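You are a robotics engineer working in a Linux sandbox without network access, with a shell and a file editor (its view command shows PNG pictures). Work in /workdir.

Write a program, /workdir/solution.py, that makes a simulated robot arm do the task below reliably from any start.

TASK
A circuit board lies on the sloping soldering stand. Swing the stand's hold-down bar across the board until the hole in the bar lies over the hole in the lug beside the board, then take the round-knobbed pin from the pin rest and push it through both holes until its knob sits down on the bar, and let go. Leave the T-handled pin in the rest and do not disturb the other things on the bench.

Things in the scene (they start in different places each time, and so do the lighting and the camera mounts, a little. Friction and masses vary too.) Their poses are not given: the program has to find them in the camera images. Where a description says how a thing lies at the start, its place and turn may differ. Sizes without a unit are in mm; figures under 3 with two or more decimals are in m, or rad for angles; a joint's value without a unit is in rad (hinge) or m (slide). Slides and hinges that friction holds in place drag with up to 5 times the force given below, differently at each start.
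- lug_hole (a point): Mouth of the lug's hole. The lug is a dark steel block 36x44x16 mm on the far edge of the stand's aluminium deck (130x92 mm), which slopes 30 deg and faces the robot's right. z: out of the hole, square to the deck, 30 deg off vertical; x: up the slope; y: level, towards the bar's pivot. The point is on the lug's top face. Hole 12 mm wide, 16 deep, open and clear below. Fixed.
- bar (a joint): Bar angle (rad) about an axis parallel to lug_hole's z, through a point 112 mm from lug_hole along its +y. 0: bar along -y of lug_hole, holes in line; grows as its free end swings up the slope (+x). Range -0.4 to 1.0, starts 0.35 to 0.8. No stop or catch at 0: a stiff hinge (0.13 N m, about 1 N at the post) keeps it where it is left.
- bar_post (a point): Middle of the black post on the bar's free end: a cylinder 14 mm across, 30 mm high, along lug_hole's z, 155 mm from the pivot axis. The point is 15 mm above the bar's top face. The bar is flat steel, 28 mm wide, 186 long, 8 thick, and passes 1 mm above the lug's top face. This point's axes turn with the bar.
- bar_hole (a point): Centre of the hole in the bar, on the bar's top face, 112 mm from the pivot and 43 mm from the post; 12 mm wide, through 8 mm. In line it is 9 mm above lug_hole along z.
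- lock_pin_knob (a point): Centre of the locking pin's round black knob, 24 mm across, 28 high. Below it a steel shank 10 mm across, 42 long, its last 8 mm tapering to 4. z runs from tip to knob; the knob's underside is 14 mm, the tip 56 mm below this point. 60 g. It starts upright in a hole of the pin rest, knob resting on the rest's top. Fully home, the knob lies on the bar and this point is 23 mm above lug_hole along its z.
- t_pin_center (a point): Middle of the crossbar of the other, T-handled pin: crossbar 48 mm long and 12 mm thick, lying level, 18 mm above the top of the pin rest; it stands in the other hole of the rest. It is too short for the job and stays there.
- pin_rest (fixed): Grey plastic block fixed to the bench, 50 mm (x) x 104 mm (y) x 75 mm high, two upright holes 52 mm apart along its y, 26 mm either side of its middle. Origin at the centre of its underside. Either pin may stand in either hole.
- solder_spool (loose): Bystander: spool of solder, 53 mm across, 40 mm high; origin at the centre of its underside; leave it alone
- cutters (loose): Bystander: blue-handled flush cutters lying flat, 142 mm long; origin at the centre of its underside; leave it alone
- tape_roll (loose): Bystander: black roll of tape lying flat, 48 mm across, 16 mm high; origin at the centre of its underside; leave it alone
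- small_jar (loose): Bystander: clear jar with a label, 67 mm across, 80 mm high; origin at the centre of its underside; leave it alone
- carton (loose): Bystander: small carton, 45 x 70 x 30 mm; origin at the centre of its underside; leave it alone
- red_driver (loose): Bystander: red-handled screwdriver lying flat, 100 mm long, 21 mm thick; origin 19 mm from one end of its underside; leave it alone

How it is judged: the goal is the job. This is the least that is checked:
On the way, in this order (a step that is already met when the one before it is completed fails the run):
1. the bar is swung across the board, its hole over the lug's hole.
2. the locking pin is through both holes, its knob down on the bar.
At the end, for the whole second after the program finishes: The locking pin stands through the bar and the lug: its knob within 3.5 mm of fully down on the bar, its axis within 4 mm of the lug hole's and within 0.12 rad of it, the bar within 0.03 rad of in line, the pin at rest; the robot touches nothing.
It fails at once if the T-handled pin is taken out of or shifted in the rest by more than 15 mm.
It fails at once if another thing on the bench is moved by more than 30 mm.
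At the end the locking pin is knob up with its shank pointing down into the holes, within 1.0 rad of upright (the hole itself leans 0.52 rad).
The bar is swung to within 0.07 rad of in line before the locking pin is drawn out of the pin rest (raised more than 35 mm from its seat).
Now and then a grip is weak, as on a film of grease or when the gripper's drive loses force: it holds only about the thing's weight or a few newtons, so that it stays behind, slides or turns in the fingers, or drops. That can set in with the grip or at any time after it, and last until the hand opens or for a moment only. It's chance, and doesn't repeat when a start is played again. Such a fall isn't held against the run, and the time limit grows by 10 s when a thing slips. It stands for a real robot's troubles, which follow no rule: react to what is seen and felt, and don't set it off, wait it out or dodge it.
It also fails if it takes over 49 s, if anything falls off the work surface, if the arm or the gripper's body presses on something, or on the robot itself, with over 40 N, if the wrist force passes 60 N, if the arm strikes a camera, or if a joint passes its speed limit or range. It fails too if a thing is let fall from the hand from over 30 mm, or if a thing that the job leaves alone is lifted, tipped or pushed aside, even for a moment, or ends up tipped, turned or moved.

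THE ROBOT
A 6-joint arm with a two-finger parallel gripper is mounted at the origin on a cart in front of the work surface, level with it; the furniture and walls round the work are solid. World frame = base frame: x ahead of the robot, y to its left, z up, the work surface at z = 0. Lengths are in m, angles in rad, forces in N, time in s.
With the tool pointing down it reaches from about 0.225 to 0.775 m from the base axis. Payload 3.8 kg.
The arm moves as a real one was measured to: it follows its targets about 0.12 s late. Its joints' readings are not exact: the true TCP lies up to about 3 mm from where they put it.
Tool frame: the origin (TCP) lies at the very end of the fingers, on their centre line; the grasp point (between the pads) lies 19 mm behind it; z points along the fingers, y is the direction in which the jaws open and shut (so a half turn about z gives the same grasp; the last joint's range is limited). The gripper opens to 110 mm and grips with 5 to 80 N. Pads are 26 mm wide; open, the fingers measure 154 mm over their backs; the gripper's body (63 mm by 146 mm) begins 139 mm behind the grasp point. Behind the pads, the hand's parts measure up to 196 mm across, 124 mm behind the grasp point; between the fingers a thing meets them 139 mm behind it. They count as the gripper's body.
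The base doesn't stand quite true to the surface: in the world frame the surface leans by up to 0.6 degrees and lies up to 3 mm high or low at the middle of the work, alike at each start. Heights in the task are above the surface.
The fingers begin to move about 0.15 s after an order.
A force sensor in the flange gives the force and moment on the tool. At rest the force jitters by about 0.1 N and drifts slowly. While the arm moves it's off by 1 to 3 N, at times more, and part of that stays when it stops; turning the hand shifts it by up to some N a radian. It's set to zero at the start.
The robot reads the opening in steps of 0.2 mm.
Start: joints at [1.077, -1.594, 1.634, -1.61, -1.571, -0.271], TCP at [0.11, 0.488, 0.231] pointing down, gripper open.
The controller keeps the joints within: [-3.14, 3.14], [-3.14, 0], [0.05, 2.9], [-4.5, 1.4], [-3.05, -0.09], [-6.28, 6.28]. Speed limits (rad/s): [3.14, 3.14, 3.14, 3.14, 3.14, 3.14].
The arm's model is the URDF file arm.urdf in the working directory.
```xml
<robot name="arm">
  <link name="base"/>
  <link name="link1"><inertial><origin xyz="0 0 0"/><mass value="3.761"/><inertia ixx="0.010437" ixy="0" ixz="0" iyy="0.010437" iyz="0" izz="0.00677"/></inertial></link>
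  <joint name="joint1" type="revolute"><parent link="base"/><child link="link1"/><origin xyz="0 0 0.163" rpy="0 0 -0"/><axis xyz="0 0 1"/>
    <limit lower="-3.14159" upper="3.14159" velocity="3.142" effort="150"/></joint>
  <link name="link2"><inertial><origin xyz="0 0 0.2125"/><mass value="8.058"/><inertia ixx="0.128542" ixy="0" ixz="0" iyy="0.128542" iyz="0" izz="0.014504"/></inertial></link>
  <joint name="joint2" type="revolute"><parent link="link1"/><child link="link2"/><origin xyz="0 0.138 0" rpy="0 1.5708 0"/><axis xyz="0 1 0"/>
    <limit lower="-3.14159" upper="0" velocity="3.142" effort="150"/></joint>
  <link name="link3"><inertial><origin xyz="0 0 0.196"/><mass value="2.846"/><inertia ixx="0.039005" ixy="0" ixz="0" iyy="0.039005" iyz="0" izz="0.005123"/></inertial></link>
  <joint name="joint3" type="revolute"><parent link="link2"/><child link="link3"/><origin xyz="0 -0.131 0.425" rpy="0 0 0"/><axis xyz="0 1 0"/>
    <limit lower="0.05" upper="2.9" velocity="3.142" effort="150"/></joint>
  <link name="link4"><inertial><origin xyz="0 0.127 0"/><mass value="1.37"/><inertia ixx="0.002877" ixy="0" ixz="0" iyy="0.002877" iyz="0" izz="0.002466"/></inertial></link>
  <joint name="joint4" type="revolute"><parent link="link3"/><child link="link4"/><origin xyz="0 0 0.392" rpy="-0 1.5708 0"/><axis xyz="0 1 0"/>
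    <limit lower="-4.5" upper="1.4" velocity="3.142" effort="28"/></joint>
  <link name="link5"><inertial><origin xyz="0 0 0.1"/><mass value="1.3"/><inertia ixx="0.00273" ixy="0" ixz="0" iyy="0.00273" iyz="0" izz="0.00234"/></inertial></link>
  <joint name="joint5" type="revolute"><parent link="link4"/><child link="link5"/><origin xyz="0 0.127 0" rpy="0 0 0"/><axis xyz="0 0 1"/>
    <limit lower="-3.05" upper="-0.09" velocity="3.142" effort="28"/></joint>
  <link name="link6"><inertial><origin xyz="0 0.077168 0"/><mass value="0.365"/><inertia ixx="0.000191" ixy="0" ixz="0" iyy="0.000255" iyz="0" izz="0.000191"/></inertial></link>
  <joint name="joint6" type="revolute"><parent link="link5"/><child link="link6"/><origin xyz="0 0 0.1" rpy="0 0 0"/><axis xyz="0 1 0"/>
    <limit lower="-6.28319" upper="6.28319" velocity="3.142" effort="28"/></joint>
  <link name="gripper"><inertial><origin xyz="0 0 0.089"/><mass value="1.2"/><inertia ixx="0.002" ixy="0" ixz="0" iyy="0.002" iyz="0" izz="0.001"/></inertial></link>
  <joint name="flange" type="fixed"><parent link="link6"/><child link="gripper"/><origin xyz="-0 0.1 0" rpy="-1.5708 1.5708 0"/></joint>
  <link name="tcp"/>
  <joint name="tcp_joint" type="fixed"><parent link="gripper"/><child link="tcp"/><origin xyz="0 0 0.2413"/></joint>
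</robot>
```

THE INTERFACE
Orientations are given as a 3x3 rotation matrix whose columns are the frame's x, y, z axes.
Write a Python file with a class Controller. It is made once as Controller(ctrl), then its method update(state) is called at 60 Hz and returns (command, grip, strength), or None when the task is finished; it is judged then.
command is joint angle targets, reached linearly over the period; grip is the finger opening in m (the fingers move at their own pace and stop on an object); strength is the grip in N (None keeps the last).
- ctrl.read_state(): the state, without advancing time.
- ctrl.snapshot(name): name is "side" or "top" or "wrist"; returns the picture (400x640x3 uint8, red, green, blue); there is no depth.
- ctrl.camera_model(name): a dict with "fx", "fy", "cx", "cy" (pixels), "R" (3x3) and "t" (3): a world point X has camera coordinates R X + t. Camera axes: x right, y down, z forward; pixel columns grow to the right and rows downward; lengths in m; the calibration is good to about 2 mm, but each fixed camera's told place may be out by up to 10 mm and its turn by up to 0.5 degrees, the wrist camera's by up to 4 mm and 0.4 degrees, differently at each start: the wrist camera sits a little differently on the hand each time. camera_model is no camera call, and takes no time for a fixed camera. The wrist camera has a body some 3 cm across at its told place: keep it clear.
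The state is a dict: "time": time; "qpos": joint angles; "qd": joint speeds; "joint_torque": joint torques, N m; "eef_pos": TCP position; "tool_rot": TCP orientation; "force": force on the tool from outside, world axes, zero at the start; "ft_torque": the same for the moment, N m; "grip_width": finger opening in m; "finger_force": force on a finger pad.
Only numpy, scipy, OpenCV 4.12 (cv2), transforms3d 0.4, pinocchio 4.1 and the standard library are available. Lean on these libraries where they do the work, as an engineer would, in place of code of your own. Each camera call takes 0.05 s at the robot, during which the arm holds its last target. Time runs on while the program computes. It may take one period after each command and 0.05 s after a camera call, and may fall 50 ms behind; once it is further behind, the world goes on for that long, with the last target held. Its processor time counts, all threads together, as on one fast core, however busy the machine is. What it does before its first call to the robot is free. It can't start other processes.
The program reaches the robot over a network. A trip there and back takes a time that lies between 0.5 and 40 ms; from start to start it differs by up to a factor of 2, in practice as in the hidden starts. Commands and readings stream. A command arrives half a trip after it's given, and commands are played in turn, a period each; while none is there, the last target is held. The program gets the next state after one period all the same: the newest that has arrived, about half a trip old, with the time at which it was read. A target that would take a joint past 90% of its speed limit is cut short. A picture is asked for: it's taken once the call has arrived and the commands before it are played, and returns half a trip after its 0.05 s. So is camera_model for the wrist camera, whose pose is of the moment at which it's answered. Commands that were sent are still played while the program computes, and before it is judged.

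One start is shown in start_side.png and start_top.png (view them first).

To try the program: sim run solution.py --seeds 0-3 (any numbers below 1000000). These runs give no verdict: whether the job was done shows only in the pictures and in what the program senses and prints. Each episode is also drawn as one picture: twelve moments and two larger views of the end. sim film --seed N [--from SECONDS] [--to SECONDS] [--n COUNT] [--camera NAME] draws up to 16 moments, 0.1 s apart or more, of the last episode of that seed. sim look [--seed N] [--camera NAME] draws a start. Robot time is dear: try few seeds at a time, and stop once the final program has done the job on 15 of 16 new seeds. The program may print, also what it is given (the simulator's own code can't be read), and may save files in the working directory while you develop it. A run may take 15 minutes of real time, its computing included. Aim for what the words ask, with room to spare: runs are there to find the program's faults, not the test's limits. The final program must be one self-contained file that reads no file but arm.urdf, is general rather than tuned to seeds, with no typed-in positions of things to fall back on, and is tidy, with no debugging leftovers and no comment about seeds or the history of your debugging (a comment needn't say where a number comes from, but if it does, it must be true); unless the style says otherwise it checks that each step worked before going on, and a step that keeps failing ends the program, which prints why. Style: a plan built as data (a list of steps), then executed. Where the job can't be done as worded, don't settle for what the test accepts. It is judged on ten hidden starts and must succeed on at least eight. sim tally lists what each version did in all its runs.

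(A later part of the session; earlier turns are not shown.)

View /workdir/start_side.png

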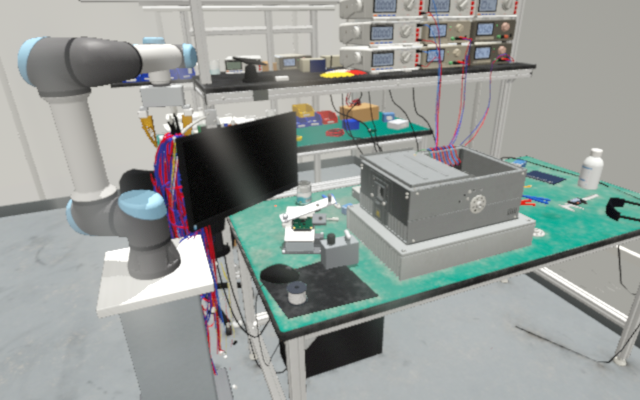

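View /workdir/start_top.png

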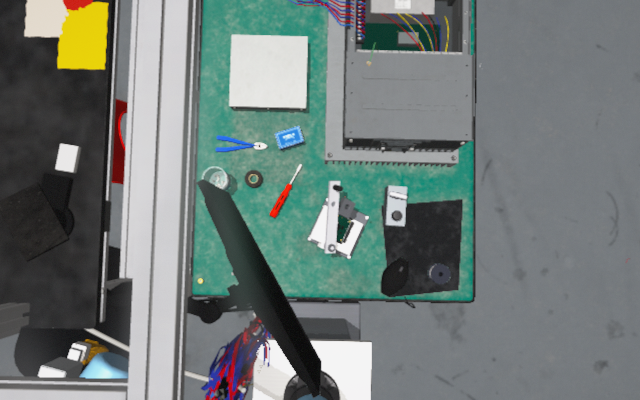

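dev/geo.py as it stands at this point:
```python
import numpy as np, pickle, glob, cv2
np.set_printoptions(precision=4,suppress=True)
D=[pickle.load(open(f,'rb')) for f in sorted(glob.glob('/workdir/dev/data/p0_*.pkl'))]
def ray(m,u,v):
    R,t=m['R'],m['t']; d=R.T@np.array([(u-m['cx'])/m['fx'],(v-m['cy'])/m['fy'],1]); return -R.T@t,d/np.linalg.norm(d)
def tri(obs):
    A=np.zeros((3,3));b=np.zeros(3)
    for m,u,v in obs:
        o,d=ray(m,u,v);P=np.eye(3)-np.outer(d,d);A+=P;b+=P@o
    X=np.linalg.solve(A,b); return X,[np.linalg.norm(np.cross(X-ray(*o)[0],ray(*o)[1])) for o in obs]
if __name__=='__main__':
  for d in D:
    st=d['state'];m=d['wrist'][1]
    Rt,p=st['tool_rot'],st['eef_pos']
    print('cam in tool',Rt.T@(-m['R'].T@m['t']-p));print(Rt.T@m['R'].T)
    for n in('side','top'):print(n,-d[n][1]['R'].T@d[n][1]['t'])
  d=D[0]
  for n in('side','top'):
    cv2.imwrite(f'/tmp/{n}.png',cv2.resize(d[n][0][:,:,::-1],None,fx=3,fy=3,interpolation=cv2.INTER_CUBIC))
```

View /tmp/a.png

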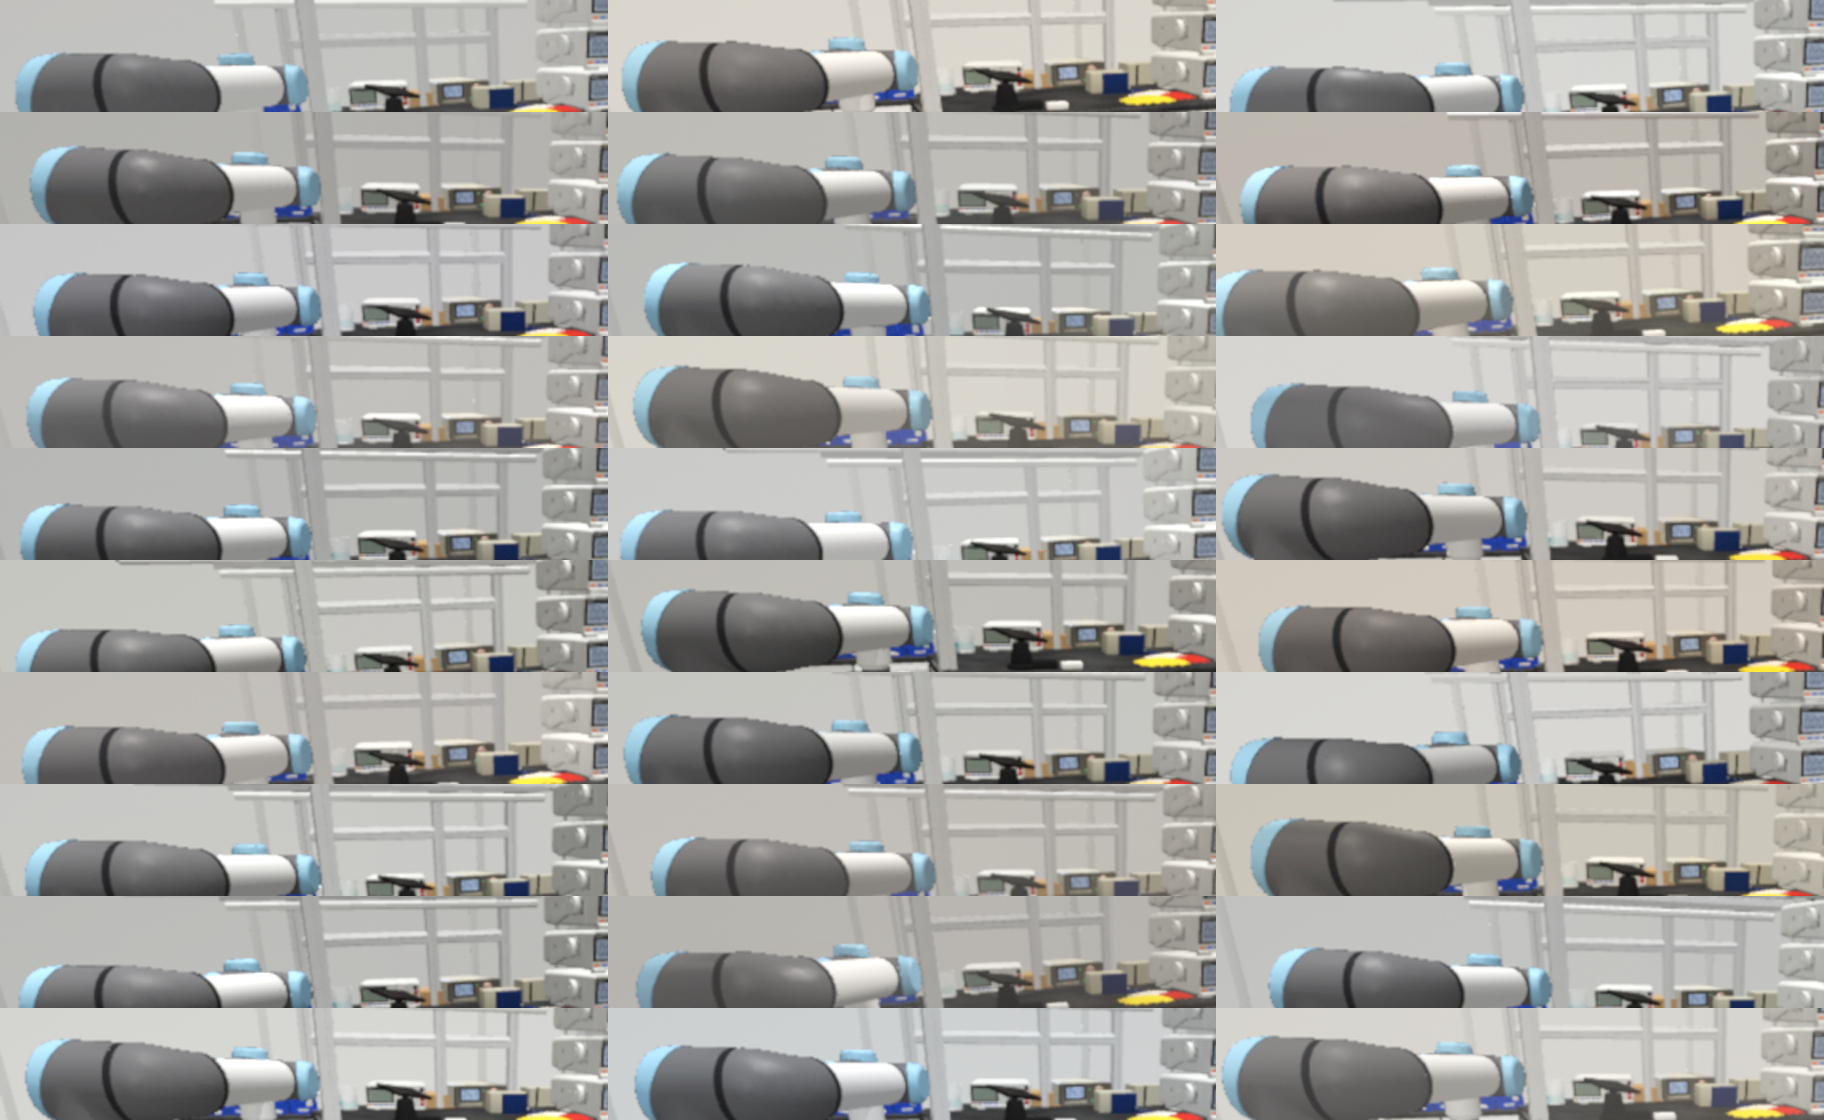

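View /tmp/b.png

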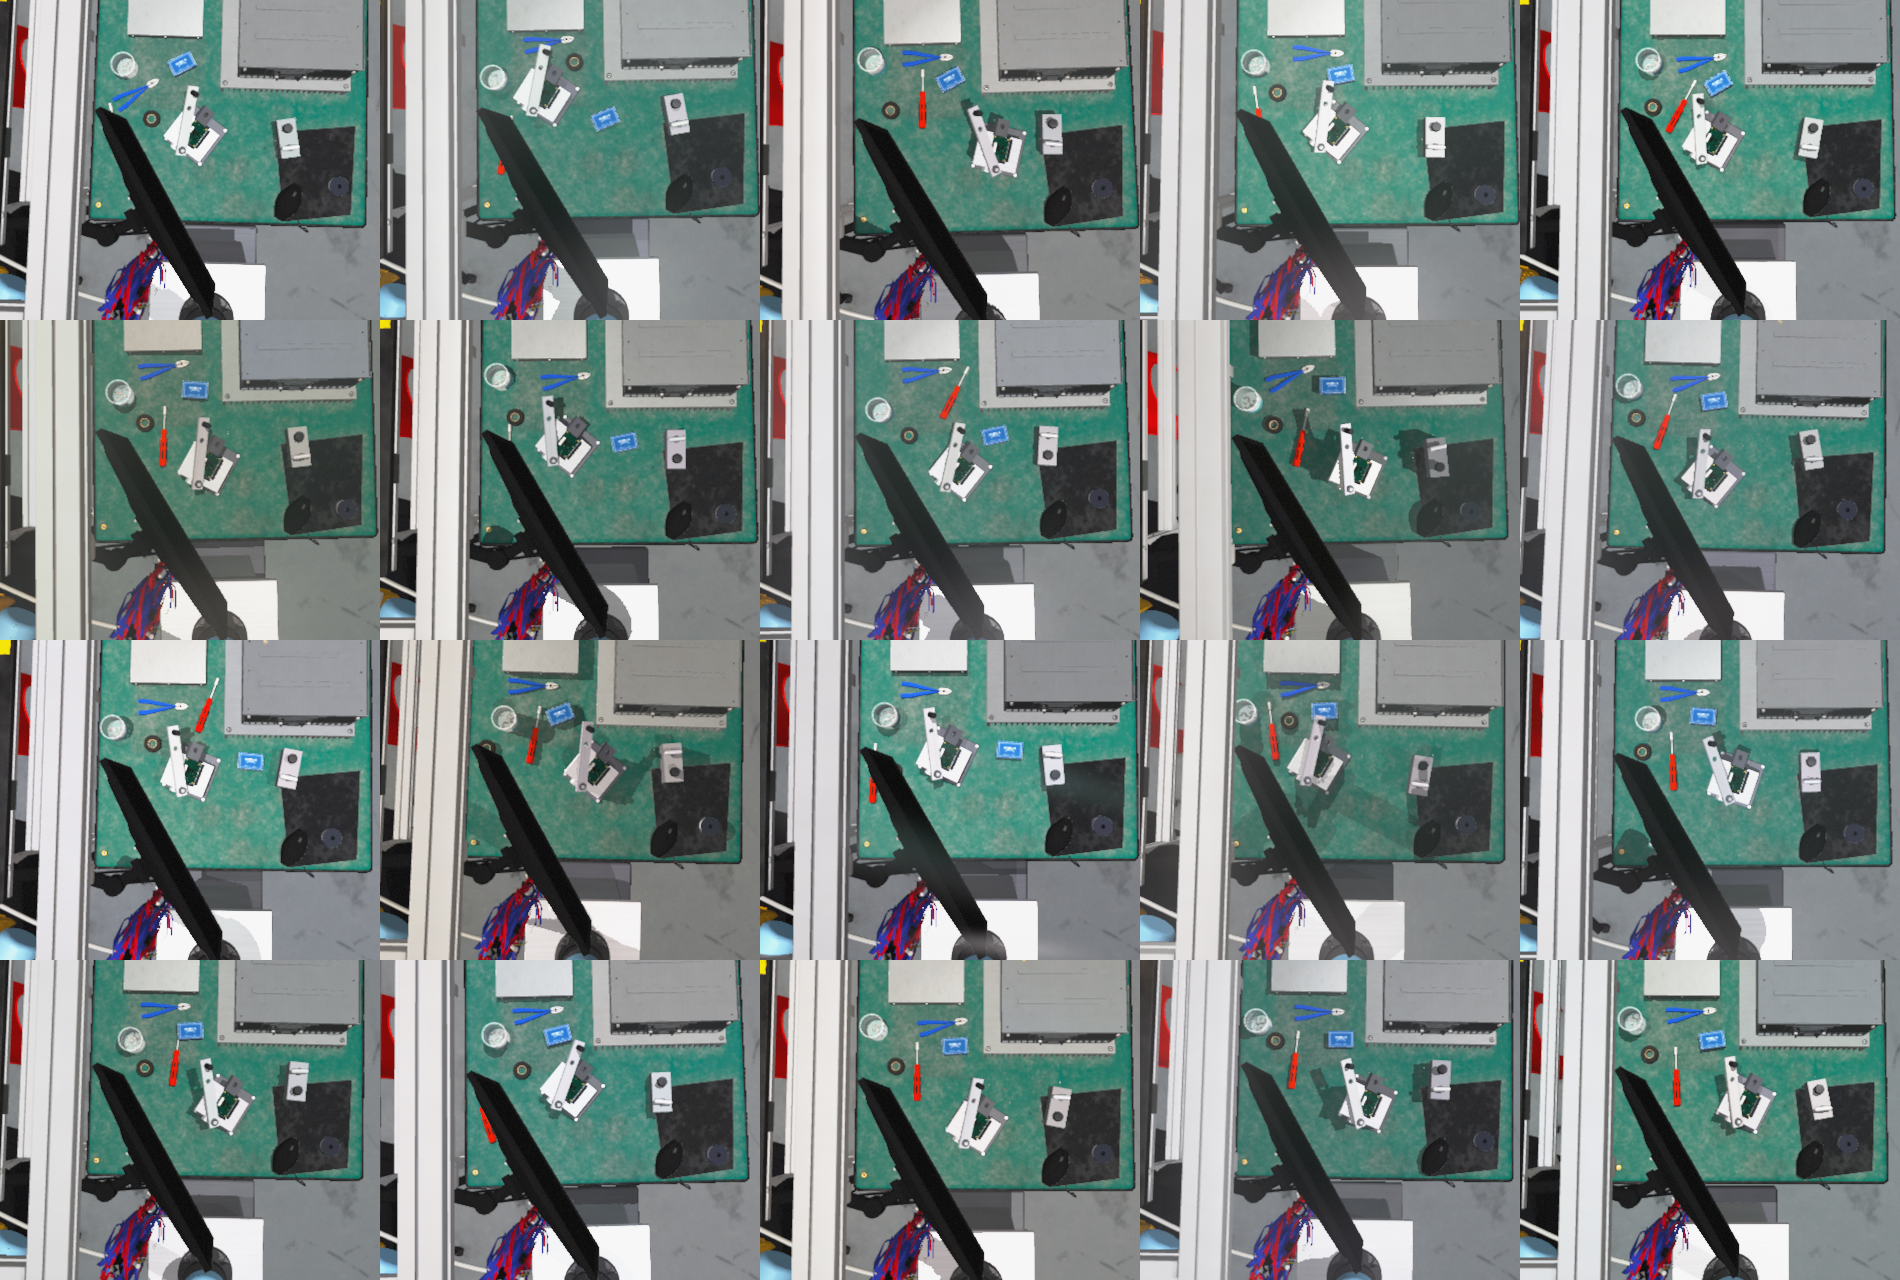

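```bash
cd /workdir/dev; cat > par.py <<'E'
import cv2,numpy as np
sift=cv2.SIFT_create(contrastThreshold=0.005)
def load(i):
    a=cv2.imread(f'looks/top_{i}.png');g=cv2.cvtColor(a,cv2.COLOR_BGR2GRAY)
    h=cv2.cvtColor(a,cv2.COLOR_BGR2HSV);m=((h[...,0]>65)&(h[...,0]<95)&(h[...,1]>50)).astype(np.uint8)
    m=cv2.morphologyEx(m,cv2.MORPH_CLOSE,np.ones((7,7)));m[200:295,380:465]=1
    return a,g,sift.detectAndCompute(g,m)
a0,g0,(k0,d0)=load(0)
rows=[];out=[]
for i in range(1,40):
    a,g,(k,d)=load(i)
    ms=[m for m,n in cv2.BFMatcher().knnMatch(d,d0,2) if m.distance<.8*n.distance]
    H,inl=cv2.findHomography(np.float32([k[m.queryIdx].pt for m in ms]),np.float32([k0[m.trainIdx].pt for m in ms]),cv2.RANSAC,1.)
    w=cv2.warpPerspective(a,H,(640,400))
    # yellow cloth centroid (shelf height)
    y=(w[...,2]>150)&(w[...,0]<90)&(w[...,1]>140);y[:,130:]=0;y[:45]=0
    xs=np.nonzero(y)[1]
    rows.append((xs.mean(),w[228:232,60:230].mean(0),inl.sum()))
rows.sort(key=lambda r:r[0])
x0=rows[0][0];x1=rows[-1][0];print([(round(r[0],1),r[2]) for r in rows])
im=np.zeros((800,170*6,3),np.uint8)
for r in rows:
    v=int((r[0]-x0)/(x1-x0)*780);im[v:v+20]=cv2.resize(r[1][None].astype(np.uint8),(170*6,20))
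cv2.imwrite('/tmp/a.png',im)
E
python3 par.py
```

View /tmp/a.png

```text
[(np.float64(79.6), np.uint64(317)), (np.float64(80.6), np.uint64(316)), (np.float64(81.3), np.uint64(326)), (np.float64(81.4), np.uint64(288)), (np.float64(81.6), np.uint64(376)), (np.float64(81.7), np.uint64(396)), (np.float64(81.8), np.uint64(362)), (np.float64(82.2), np.uint64(326)), (np.float64(82.7), np.uint64(311)), (np.float64(83.2), np.uint64(347)), (np.float64(83.3), np.uint64(337)), (np.float64(83.5), np.uint64(316)), (np.float64(83.5), np.uint64(304)), (np.float64(83.6), np.uint64(330)), (np.float64(83.8), np.uint64(341)), (np.float64(84.1), np.uint64(307)), (np.float64(84.1), np.uint64(322)), (np.float64(84.2), np.uint64(382)), (np.float64(84.2), np.uint64(310)), (np.float64(84.3), np.uint64(367)), (np.float64(84.4), np.uint64(361)), (np.float64(84.4), np.uint64(327)), (np.float64(84.5), np.uint64(349)), (np.float64(84.5), np.uint64(353)), (np.float64(84.6), np.uint64(282)), (np.float64(85.0), np.uint64(407)), (np.float64(85.1), np.uint64(335)), (np.float64(85.2), np.uint64(325)), (np.float64(85.4), np.uint64(344)), (np.float64(85.5), np.uint64(359)), (np.float64(85.9), np.uint64(326)), (np.float64(85.9), np.uint64(346)), (np.float64(86.0), np.uint64(299)), (np.float64(86.3), np.uint64(346)), (np.float64(86.4), np.uint64(396)), (np.float64(86.6), np.uint64(349)), (np.float64(86.9), np.uint64(390)), (np.float64(87.3), np.uint64(233)), (np.float64(87.5), np.uint64(263))]
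```

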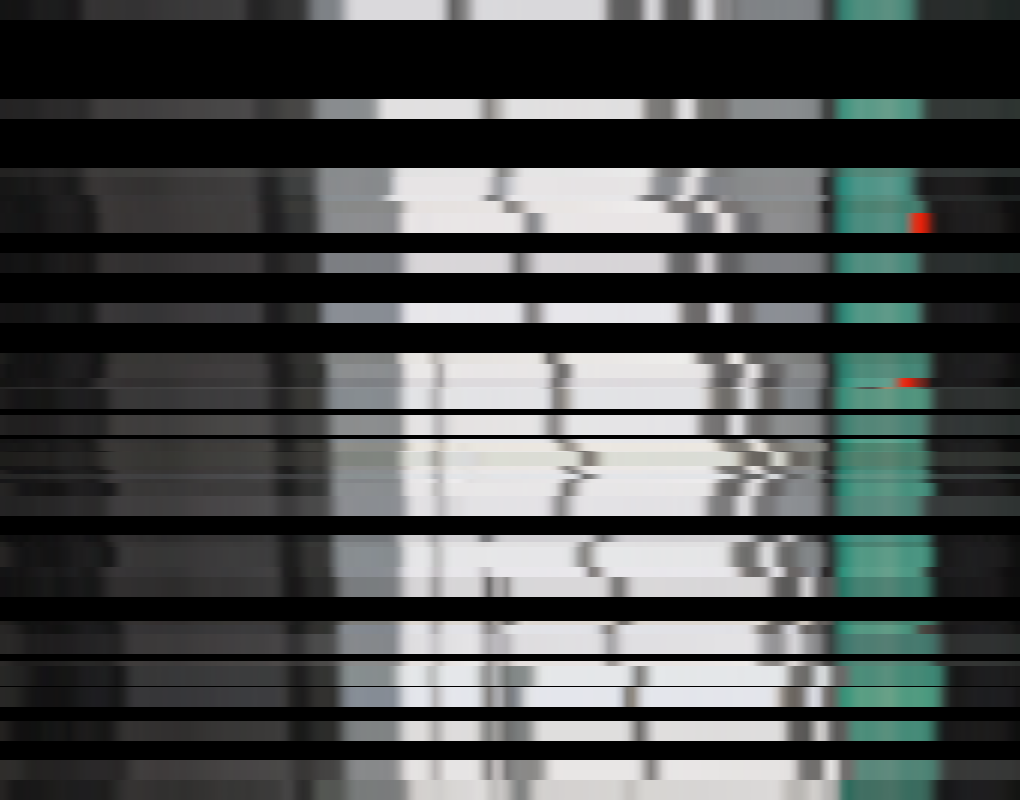

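```bash
cd /workdir/dev; python3 -c "
from geo import *
d=D[0]
def crop(n,x0,x1,y0,y1,s):
    a=d[n][0][y0:y1,x0:x1,::-1]; a=(255*(a/255.)**.55).astype(np.uint8)
    a=cv2.resize(a,None,fx=s,fy=s,interpolation=cv2.INTER_CUBIC)
    for x in range(x0,x1,20): cv2.putText(a,str(x),(int((x-x0+.5)*s),12),0,.4,(0,0,255));cv2.line(a,(int((x-x0+.5)*s),0),(int((x-x0+.5)*s),20),(0,0,255))
    for y in range(y0,y1,20): cv2.putText(a,str(y),(0,int((y-y0+.5)*s)),0,.4,(0,0,255));cv2.line(a,(0,int((y-y0+.5)*s)),(30,int((y-y0+.5)*s)),(0,0,255))
    return a
cv2.imwrite('/tmp/a.png',np.hstack([crop('top',160,360,200,400,5),crop('side',120,300,80,280,5)]))
cv2.imwrite('/tmp/b.png',crop('wrist',240,640,0,360,3))
"
```

View /tmp/a.png

View /tmp/b.png

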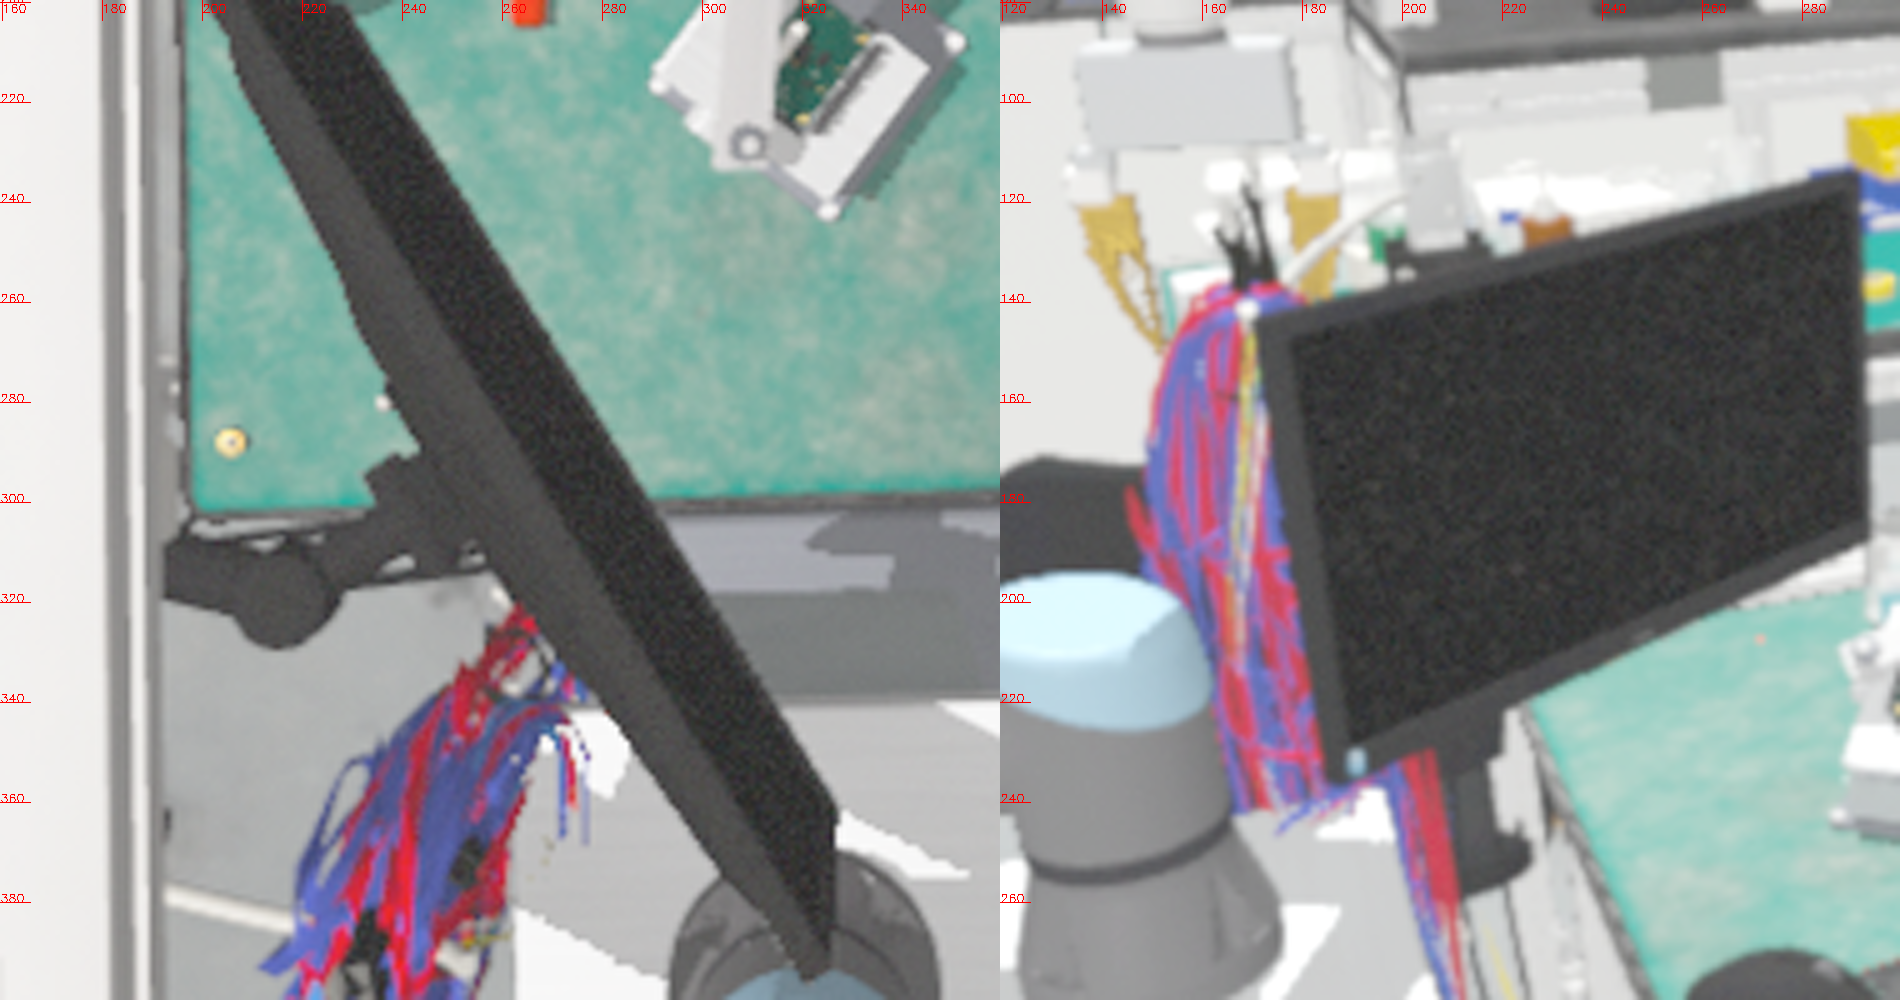

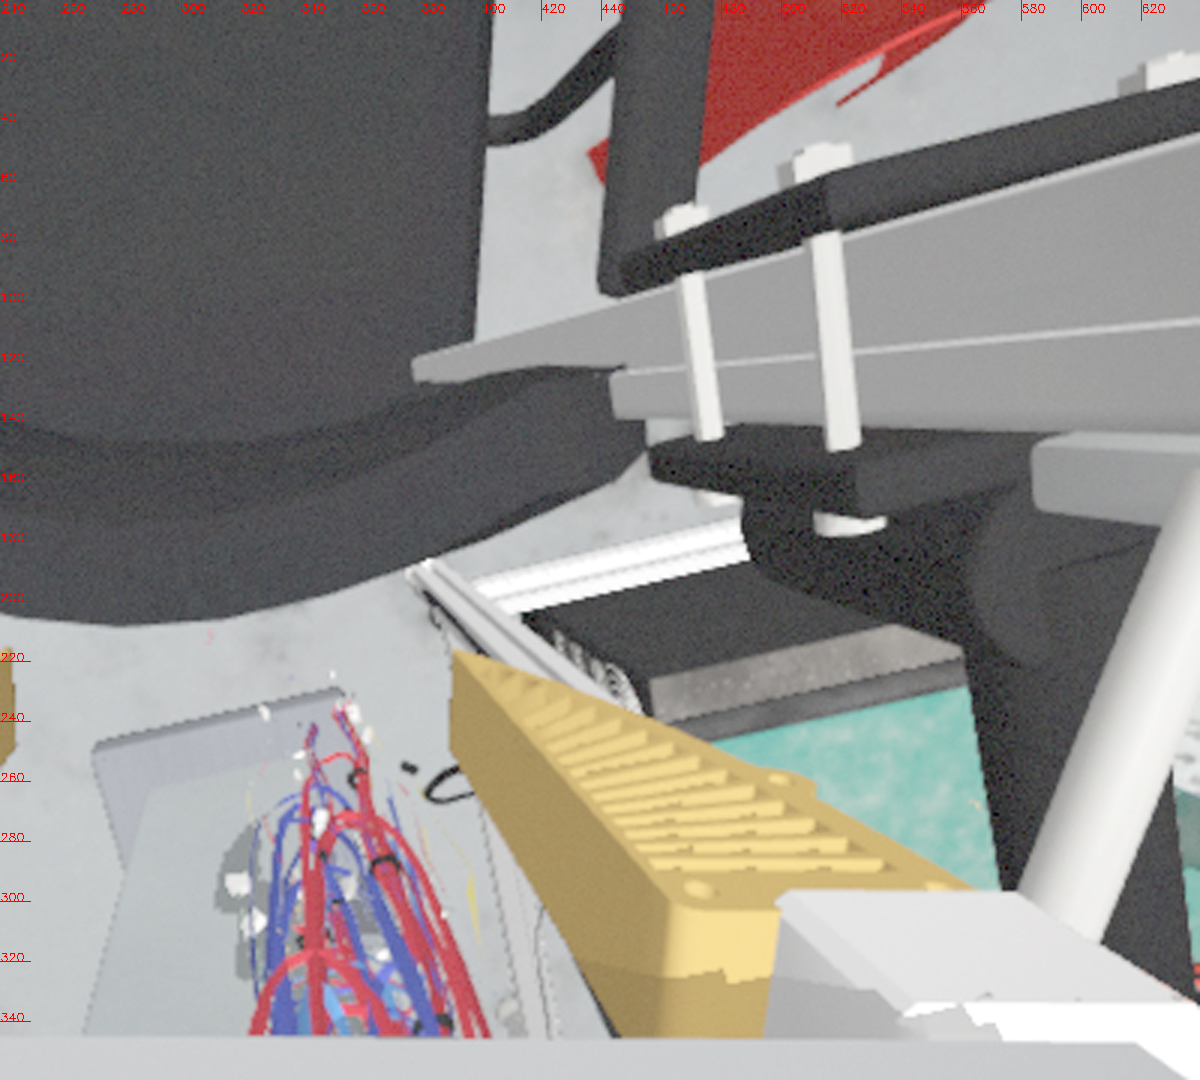

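```bash
cd /workdir/dev; cat > g3.py <<'E'
from geo import *
d=D[0];S=d['side'][1];T=d['top'][1];W=d['wrist'][1]
def t(n,a,b):print(n,tri([(S,*a),(T,*b)]))
t('bundle top',(168,138),(231,392))
t('bundle bottom',(175,241),(268,342))
t('bundle left',(148,180),(226,355))
t('bundle left',(145,178),(212,393))
t('rod',(180,133),(215,384))
t('rod',(193,122),(195,379))
t('mount',(213,250),(215,318))
def pl(m,u,v,z):
    o,r=ray(m,u,v);return o+r*(z-o[2])/r[2]
for z in (0.35,0.3,0.2,0): print(z,pl(W,640,120,z),pl(W,585,160,z),pl(W,443,130,z),pl(W,378,123,z),pl(W,350,330,z),pl(W,620,220,z))
for z in (0.39,0.25): print(z,pl(T,320,395,z),pl(T,326,388,z),pl(T,258,313,z),pl(T,230,265,z),pl(T,206,210,z))
print(tri([(W,350,330),(S,165,150)]),tri([(W,620,230),(S,190,124)]))
E
python3 g3.py
```

```text
bundle top (array([0.1221, 0.1835, 0.3547]), [np.float64(0.003916446473094053), np.float64(0.003916446473094092)])
bundle bottom (array([0.1212, 0.1498, 0.0025]), [np.float64(0.03664442808284442), np.float64(0.036644428082844425)])
bundle left (array([0.1005, 0.229 , 0.1968]), [np.float64(0.06629577365995591), np.float64(0.06629577365995593)])
bundle left (array([0.0527, 0.2612, 0.2011]), [np.float64(0.027274954123774443), np.float64(0.027274954123774453)])
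rod (array([0.1517, 0.2136, 0.3625]), [np.float64(0.005930359213514808), np.float64(0.0059303592135148304)])
rod (array([0.1852, 0.2444, 0.3916]), [np.float64(0.020144769591734616), np.float64(0.020144769591734595)])
mount (array([ 0.2127,  0.3238, -0.1491]), [np.float64(0.0066136061345479355), np.float64(0.00661360613454785)])
0.35 [0.2323 0.5358 0.35  ] [0.214  0.5265 0.35  ] [0.1687 0.5469 0.35  ] [0.1481 0.5538 0.35  ] [0.1237 0.4809 0.35  ] [0.2251 0.5025 0.35  ]
0.3 [0.2824 0.5272 0.3   ] [0.2553 0.5134 0.3   ] [0.188  0.5437 0.3   ] [0.1574 0.554  0.3   ] [0.1212 0.4457 0.3   ] [0.2717 0.4778 0.3   ]
0.2 [0.3825 0.5101 0.2   ] [0.3378 0.4873 0.2   ] [0.2266 0.5373 0.2   ] [0.1761 0.5544 0.2   ] [0.1162 0.3755 0.2   ] [0.3649 0.4285 0.2   ]
0 [0.5829 0.4759 0.    ] [0.5029 0.4352 0.    ] [0.3038 0.5246 0.    ] [0.2135 0.5551 0.    ] [0.1063 0.235  0.    ] [0.5513 0.3299 0.    ]
0.39 [ 0.1253 -0.0045  0.39  ] [ 0.1388 -0.0171  0.39  ] [0.2932 0.1179 0.39  ] [0.3929 0.1737 0.39  ] [0.5082 0.2217 0.39  ]
0.25 [ 0.0837 -0.0011  0.25  ] [ 0.099  -0.0154  0.25  ] [0.2736 0.1372 0.25  ] [0.3862 0.2003 0.25  ] [0.5165 0.2546 0.25  ]
(array([0.112 , 0.4139, 0.2548]), [np.float64(0.006924979956949923), np.float64(0.00692497995694993)]) (array([0.222 , 0.4935, 0.3337]), [np.float64(0.013331918598953194), np.float64(0.013331918598953154)])
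```

```bash
cd /workdir/dev; cat > clear.py <<'E'
import numpy as np, pinocchio as pin
from scipy.spatial.transform import Rotation as Ro
np.set_printoptions(precision=3,suppress=True,linewidth=150)
M=pin.buildModelFromUrdf('/workdir/arm.urdf');Dt=M.createData();F=M.getFrameId('tcp')
def fk(q):
    pin.framesForwardKinematics(M,Dt,np.array(q,float));return Dt.oMf[F].homogeneous.copy()
def ik(T,q):
    q=np.array(q,float)
    for i in range(100):
        C=fk(q);e=np.r_[T[:3,3]-C[:3,3],pin.log3(T[:3,:3]@C[:3,:3].T)]
        if np.abs(e).max()<1e-6:break
        J=pin.computeFrameJacobian(M,Dt,q,F,pin.LOCAL_WORLD_ALIGNED);d=np.linalg.solve(J.T@J+1e-6*np.eye(6),J.T@e);q+=d*min(1,.3/np.abs(d).max())
    return q
def seg(a,b,r,n):return [np.r_[np.array(a)+(np.array(b)-np.array(a))*s,r] for s in np.linspace(0,1,n)]
L={'shoulder':(2,seg((0,-.1,0),(0,.01,0),.06,4)),'upper':(2,seg((0,0,0),(0,0,.425),.05,18)),'elbow':(3,seg((0,0,0),(0,.14,0),.06,5)),'fore':(3,seg((0,0,0),(0,0,.392),.042,14)),
'w1':(4,seg((0,-.02,0),(0,.127,0),.042,6)),'w2':(5,seg((0,0,-.05),(0,0,.1),.042,6)),'w3':(6,seg((0,-.05,0),(0,.1,0),.042,6))}
H={'body':seg((0,-.05,-.19),(0,.05,-.19),.042,5),'bracket':seg((0,-.08,-.14),(0,.08,-.14),.025,7),'cam':seg((-.068,0,-.222),(-.068,0,-.222),.022,1),
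'fingers':seg((0,.06,-.01),(0,.075,-.12),.018,6)+seg((0,-.06,-.01),(0,-.075,-.12),.018,6)}
def box(c,h,yaw=0):return np.array(c),np.array(h),Ro.from_euler('z',yaw).as_matrix()
def aabb(a,b):a=np.array(a);b=np.array(b);return box((a+b)/2,(b-a)/2)
O={'monitor':box((.332,.116,.245),(.248,.012,.147),.532),'monback':box((.32,.135,.245),(.12,.02,.12),.532),'shelf':aabb((.25,.385,.4),(2,.9,.58)),'post':aabb((.24,.48,-.5),(.31,.57,1.1)),
'beam':aabb((-.2,.08,.92),(2,.19,1.05)),'canti':aabb((.24,.1,.88),(.34,.6,1.05)),'chassis':aabb((.655,-.355,0),(1.2,-.055,.29)),'base':aabb((.63,-.37,0),(1.2,-.015,.1)),
'chair':aabb((-.2,.42,-.3),(.25,.9,.1)),'rod':box((.19,.33,.37),(.19,.015,.03),1.2)}
CAB={'cables':aabb((.07,.13,0),(.17,.25,.42))}
def clearance(q,obs=O,skip=()):
    T=fk(q);out=[]
    parts={n:(Dt.oMi[j].homogeneous,np.array(s)) for n,(j,s) in L.items()};parts.update({n:(T,np.array(s)) for n,s in H.items()})
    for n,(A,s) in parts.items():
        if n in skip:continue
        P=s[:,:3]@A[:3,:3].T+A[:3,3]
        for o,(c,h,R) in obs.items():
            d=np.abs((P-c)@R)-h;d=np.linalg.norm(np.maximum(d,0),axis=1)+np.minimum(d.max(1),0)-s[:,3];out.append((round(d.min(),3),n,o))
    return sorted(out)
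def pose(p,z,x):
    z=np.array(z,float);z/=np.linalg.norm(z);x=np.array(x,float);x-=z*(x@z);x/=np.linalg.norm(x);T=np.eye(4);T[:3,:3]=np.c_[x,np.cross(z,x),z];T[:3,3]=p;return T
def lug(p,b):
    y=-np.array([np.cos(b),np.sin(b),0]);h=np.array([-np.sin(b),np.cos(b),0]);x=h*np.cos(np.pi/6)+[0,0,.5];T=np.eye(4);T[:3,:3]=np.c_[x,y,np.cross(x,y)];T[:3,3]=p;return T
Q0=np.array([1.077,-1.594,1.634,-1.61,-1.571,-.271]);QW=np.array([-.3,-1.5,1.6,-1.6,-1.57,1.3])
if __name__=='__main__':
    print(clearance(Q0)[:4])
    for tilt in(0,.35):
      print('tilt',tilt)
      for p in((.57,-.25,.085),(.5,-.25,.085),(.57,-.19,.085)):
        T=pose(p,(np.sin(tilt),0,-np.cos(tilt)),(1,0,0));q=ik(T,QW);print(p,q,clearance(q)[:3],clearance(q,CAB)[:1])
      for p in((.57,-.1,.1),(.53,-.1,.1),(.53,.08,.1),(.66,.1,.1),(.6,.02,.1)):
        for b in(-.05,-.75):
          for up in(.017,.07):
            G=lug(p,b);T=G@pose((0,0,up),(0,-np.sin(tilt),-np.cos(tilt)),(0,-1,0));q=ik(T,QW);print(p,b,q,clearance(q)[:3])
E
python3 clear.py | sed 's/np.float64//g'
```

```text
[((0.012), 'bracket', 'rod'), ((0.024), 'fingers', 'rod'), ((0.028), 'body', 'rod'), ((0.028), 'bracket', 'post')]
tilt 0
(0.57, -0.25, 0.085) [-0.63  -1.233  1.592 -1.93  -1.571  2.511] [((-0.014), 'upper', 'monitor'), ((0.02), 'upper', 'monback'), ((0.022), 'upper', 'rod')] [((-0.05), 'shoulder', 'cables')]
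(0.5, -0.25, 0.085) [-0.706 -1.376  1.779 -1.974 -1.571  2.436] [((0.008), 'upper', 'monitor'), ((0.018), 'upper', 'rod'), ((0.025), 'shoulder', 'monitor')] [((-0.043), 'shoulder', 'cables')]
(0.57, -0.19, 0.085) [-0.547 -1.282  1.658 -1.947 -1.571  2.595] [((0.01), 'upper', 'monitor'), ((0.01), 'upper', 'rod'), ((0.031), 'upper', 'monback')] [((-0.056), 'shoulder', 'cables')]
(0.57, -0.1, 0.1) -0.05 [-0.677 -1.224  1.537 -1.556 -1.154  2.445] [((-0.023), 'upper', 'monitor'), ((0.019), 'upper', 'monback'), ((0.027), 'shoulder', 'monitor')]
(0.57, -0.1, 0.1) -0.05 [-0.711 -1.225  1.413 -1.418 -1.165  2.41 ] [((-0.028), 'upper', 'monitor'), ((0.02), 'upper', 'monback'), ((0.025), 'shoulder', 'monitor')]
(0.57, -0.1, 0.1) -0.75 [-0.745 -1.486  1.953 -2.04  -1.047  3.147] [((0.013), 'upper', 'rod'), ((0.022), 'shoulder', 'monitor'), ((0.028), 'upper', 'monitor')]
(0.57, -0.1, 0.1) -0.75 [-0.8   -1.55   1.885 -1.877 -1.048  3.083] [((0.013), 'upper', 'rod'), ((0.018), 'shoulder', 'monitor'), ((0.034), 'upper', 'monitor')]
(0.53, -0.1, 0.1) -0.05 [-0.72  -1.306  1.641 -1.562 -1.168  2.4  ] [((-0.011), 'upper', 'monitor'), ((0.024), 'shoulder', 'monitor'), ((0.025), 'upper', 'rod')]
(0.53, -0.1, 0.1) -0.05 [-0.755 -1.307  1.518 -1.424 -1.18   2.365] [((-0.015), 'upper', 'monitor'), ((0.021), 'shoulder', 'monitor'), ((0.027), 'upper', 'monback')]
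(0.53, -0.1, 0.1) -0.75 [-0.805 -1.575  2.036 -2.    -1.048  3.078] [((0.011), 'upper', 'rod'), ((0.018), 'shoulder', 'monitor'), ((0.038), 'upper', 'monitor')]
(0.53, -0.1, 0.1) -0.75 [-0.864 -1.637  1.959 -1.828 -1.051  3.01 ] [((0.008), 'upper', 'rod'), ((0.013), 'shoulder', 'monitor'), ((0.03), 'upper', 'monitor')]
(0.53, 0.08, 0.1) -0.05 [-0.443 -1.442  1.842 -1.753 -1.091  2.695] [((0.001), 'upper', 'rod'), ((0.042), 'shoulder', 'monitor'), ((0.059), 'upper', 'monitor')]
(0.53, 0.08, 0.1) -0.05 [-0.49  -1.469  1.743 -1.603 -1.101  2.644] [((0.002), 'upper', 'rod'), ((0.04), 'shoulder', 'monitor'), ((0.059), 'upper', 'monitor')]
(0.53, 0.08, 0.1) -0.75 [-0.457 -1.694  2.203 -2.245 -1.072  3.477] [((0.005), 'w2', 'monitor'), ((0.02), 'upper', 'rod'), ((0.023), 'w2', 'monback')]
(0.53, 0.08, 0.1) -0.75 [-0.524 -1.796  2.144 -2.048 -1.062  3.401] [((0.024), 'w2', 'monitor'), ((0.025), 'upper', 'rod'), ((0.039), 'shoulder', 'monitor')]
(0.66, 0.1, 0.1) -0.05 [-0.326 -1.154  1.481 -1.741 -1.069  2.825] [((-0.033), 'body', 'chassis'), ((-0.017), 'bracket', 'chassis'), ((-0.005), 'upper', 'rod')]
(0.66, 0.1, 0.1) -0.05 [-0.366 -1.178  1.388 -1.604 -1.076  2.781] [((-0.031), 'body', 'chassis'), ((-0.021), 'bracket', 'chassis'), ((-0.015), 'fingers', 'chassis')]
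(0.66, 0.1, 0.1) -0.75 [-0.309 -1.372  1.888 -2.328 -1.102  3.641] [((-0.004), 'upper', 'rod'), ((0.045), 'fingers', 'base'), ((0.047), 'shoulder', 'monitor')]
(0.66, 0.1, 0.1) -0.75 [-0.356 -1.464  1.859 -2.184 -1.091  3.589] [((0.002), 'upper', 'rod'), ((0.045), 'shoulder', 'monitor'), ((0.052), 'fingers', 'base')]
(0.6, 0.02, 0.1) -0.05 [-0.483 -1.257  1.604 -1.68  -1.1    2.651] [((0.006), 'upper', 'rod'), ((0.014), 'upper', 'monitor'), ((0.015), 'fingers', 'base')]
(0.6, 0.02, 0.1) -0.05 [-0.523 -1.273  1.499 -1.539 -1.11   2.608] [((0.009), 'upper', 'rod'), ((0.012), 'upper', 'monitor'), ((0.022), 'body', 'chassis')]
(0.6, 0.02, 0.1) -0.75 [-0.505 -1.499  2.007 -2.217 -1.064  3.423] [((0.002), 'upper', 'rod'), ((0.039), 'shoulder', 'monitor'), ((0.057), 'fingers', 'base')]
(0.6, 0.02, 0.1) -0.75 [-0.561 -1.584  1.957 -2.051 -1.057  3.359] [((0.004), 'upper', 'rod'), ((0.036), 'shoulder', 'monitor'), ((0.07), 'upper', 'monitor')]
tilt 0.35
(0.57, -0.25, 0.085) [-0.766 -1.412  1.954 -2.371 -1.331  2.406] [((0.008), 'upper', 'monitor'), ((0.02), 'upper', 'rod'), ((0.021), 'shoulder', 'monitor')] [((-0.037), 'shoulder', 'cables')]
(0.5, -0.25, 0.085) [-0.876 -1.557  2.108 -2.351 -1.304  2.297] [((0.012), 'shoulder', 'monitor'), ((0.017), 'upper', 'rod'), ((0.026), 'upper', 'monitor')] [((-0.025), 'shoulder', 'cables')]
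(0.57, -0.19, 0.085) [-0.673 -1.467  2.025 -2.407 -1.355  2.498] [((0.01), 'upper', 'rod'), ((0.027), 'shoulder', 'monitor'), ((0.034), 'upper', 'monitor')] [((-0.046), 'shoulder', 'cables')]
(0.57, -0.1, 0.1) -0.05 [-0.796 -1.446  1.934 -1.977 -0.955  2.464] [((0.012), 'upper', 'monitor'), ((0.018), 'shoulder', 'monitor'), ((0.02), 'upper', 'rod')]
(0.57, -0.1, 0.1) -0.05 [-0.834 -1.464  1.82  -1.818 -0.959  2.418] [((0.011), 'upper', 'monitor'), ((0.015), 'shoulder', 'monitor'), ((0.022), 'upper', 'rod')]
(0.57, -0.1, 0.1) -0.75 [-0.716 -1.647  2.289 -2.628 -1.095  3.372] [((0.002), 'upper', 'rod'), ((0.024), 'shoulder', 'monitor'), ((0.043), 'fingers', 'chassis')]
(0.57, -0.1, 0.1) -0.75 [-0.788 -1.755  2.231 -2.427 -1.067  3.297] [((-0.0), 'upper', 'rod'), ((0.019), 'shoulder', 'monitor'), ((0.041), 'upper', 'monitor')]
(0.53, -0.1, 0.1) -0.05 [-0.857 -1.53   2.015 -1.931 -0.961  2.39 ] [((0.014), 'shoulder', 'monitor'), ((0.018), 'upper', 'rod'), ((0.022), 'upper', 'monitor')]
(0.53, -0.1, 0.1) -0.05 [-0.895 -1.545  1.896 -1.77  -0.967  2.344] [((0.011), 'shoulder', 'monitor'), ((0.019), 'upper', 'rod'), ((0.02), 'upper', 'monitor')]
(0.53, -0.1, 0.1) -0.75 [-0.794 -1.762  2.372 -2.558 -1.065  3.291] [((-0.001), 'upper', 'rod'), ((0.018), 'shoulder', 'monitor'), ((0.033), 'w2', 'monitor')]
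(0.53, -0.1, 0.1) -0.75 [-0.874 -1.872  2.302 -2.335 -1.037  3.204] [((-0.004), 'upper', 'rod'), ((0.013), 'shoulder', 'monitor'), ((0.029), 'upper', 'monitor')]
(0.53, 0.08, 0.1) -0.05 [-0.532 -1.673  2.22  -2.223 -0.958  2.788] [((0.011), 'upper', 'rod'), ((0.024), 'w2', 'monitor'), ((0.038), 'shoulder', 'monitor')]
(0.53, 0.08, 0.1) -0.05 [-0.591 -1.726  2.122 -2.03  -0.953  2.716] [((0.01), 'upper', 'rod'), ((0.034), 'shoulder', 'monitor'), ((0.049), 'w2', 'monitor')]
(0.53, 0.08, 0.1) -0.75 [-0.307 -1.791  2.445 -2.786 -1.29   3.761] [((-0.05), 'w1', 'monitor'), ((-0.048), 'w2', 'monback'), ((-0.046), 'w2', 'monitor')]
(0.53, 0.08, 0.1) -0.75 [-0.39  -1.95   2.401 -2.561 -1.246  3.686] [((-0.047), 'w1', 'monitor'), ((-0.047), 'w2', 'monitor'), ((-0.027), 'w2', 'monback')]
(0.66, 0.1, 0.1) -0.05 [-0.368 -1.355  1.912 -2.344 -0.984  2.983] [((-0.002), 'upper', 'rod'), ((0.018), 'fingers', 'base'), ((0.027), 'body', 'chassis')]
(0.66, 0.1, 0.1) -0.05 [-0.416 -1.408  1.835 -2.183 -0.975  2.927] [((0.0), 'upper', 'rod'), ((0.02), 'fingers', 'chassis'), ((0.026), 'body', 'chassis')]
(0.66, 0.1, 0.1) -0.75 [-0.172 -1.439  2.122 -2.843 -1.363  3.878] [((-0.019), 'w2', 'monitor'), ((-0.004), 'w2', 'monback'), ((0.008), 'w1', 'monitor')]
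(0.66, 0.1, 0.1) -0.75 [-0.224 -1.562  2.11  -2.699 -1.335  3.833] [((-0.017), 'w2', 'monitor'), ((-0.002), 'w2', 'monback'), ((0.012), 'w1', 'monitor')]
(0.6, 0.02, 0.1) -0.05 [-0.566 -1.473  2.014 -2.193 -0.955  2.746] [((0.004), 'upper', 'rod'), ((0.019), 'fingers', 'base'), ((0.035), 'shoulder', 'monitor')]
(0.6, 0.02, 0.1) -0.05 [-0.613 -1.514  1.917 -2.022 -0.952  2.689] [((0.005), 'upper', 'rod'), ((0.032), 'shoulder', 'monitor'), ((0.036), 'fingers', 'base')]
(0.6, 0.02, 0.1) -0.75 [-0.401 -1.604  2.283 -2.786 -1.241  3.677] [((-0.003), 'w2', 'monitor'), ((0.011), 'w2', 'monback'), ((0.015), 'upper', 'rod')]
(0.6, 0.02, 0.1) -0.75 [-0.469 -1.733  2.249 -2.601 -1.206  3.614] [((-0.002), 'w2', 'monitor'), ((0.013), 'w2', 'monback'), ((0.024), 'upper', 'rod')]
```

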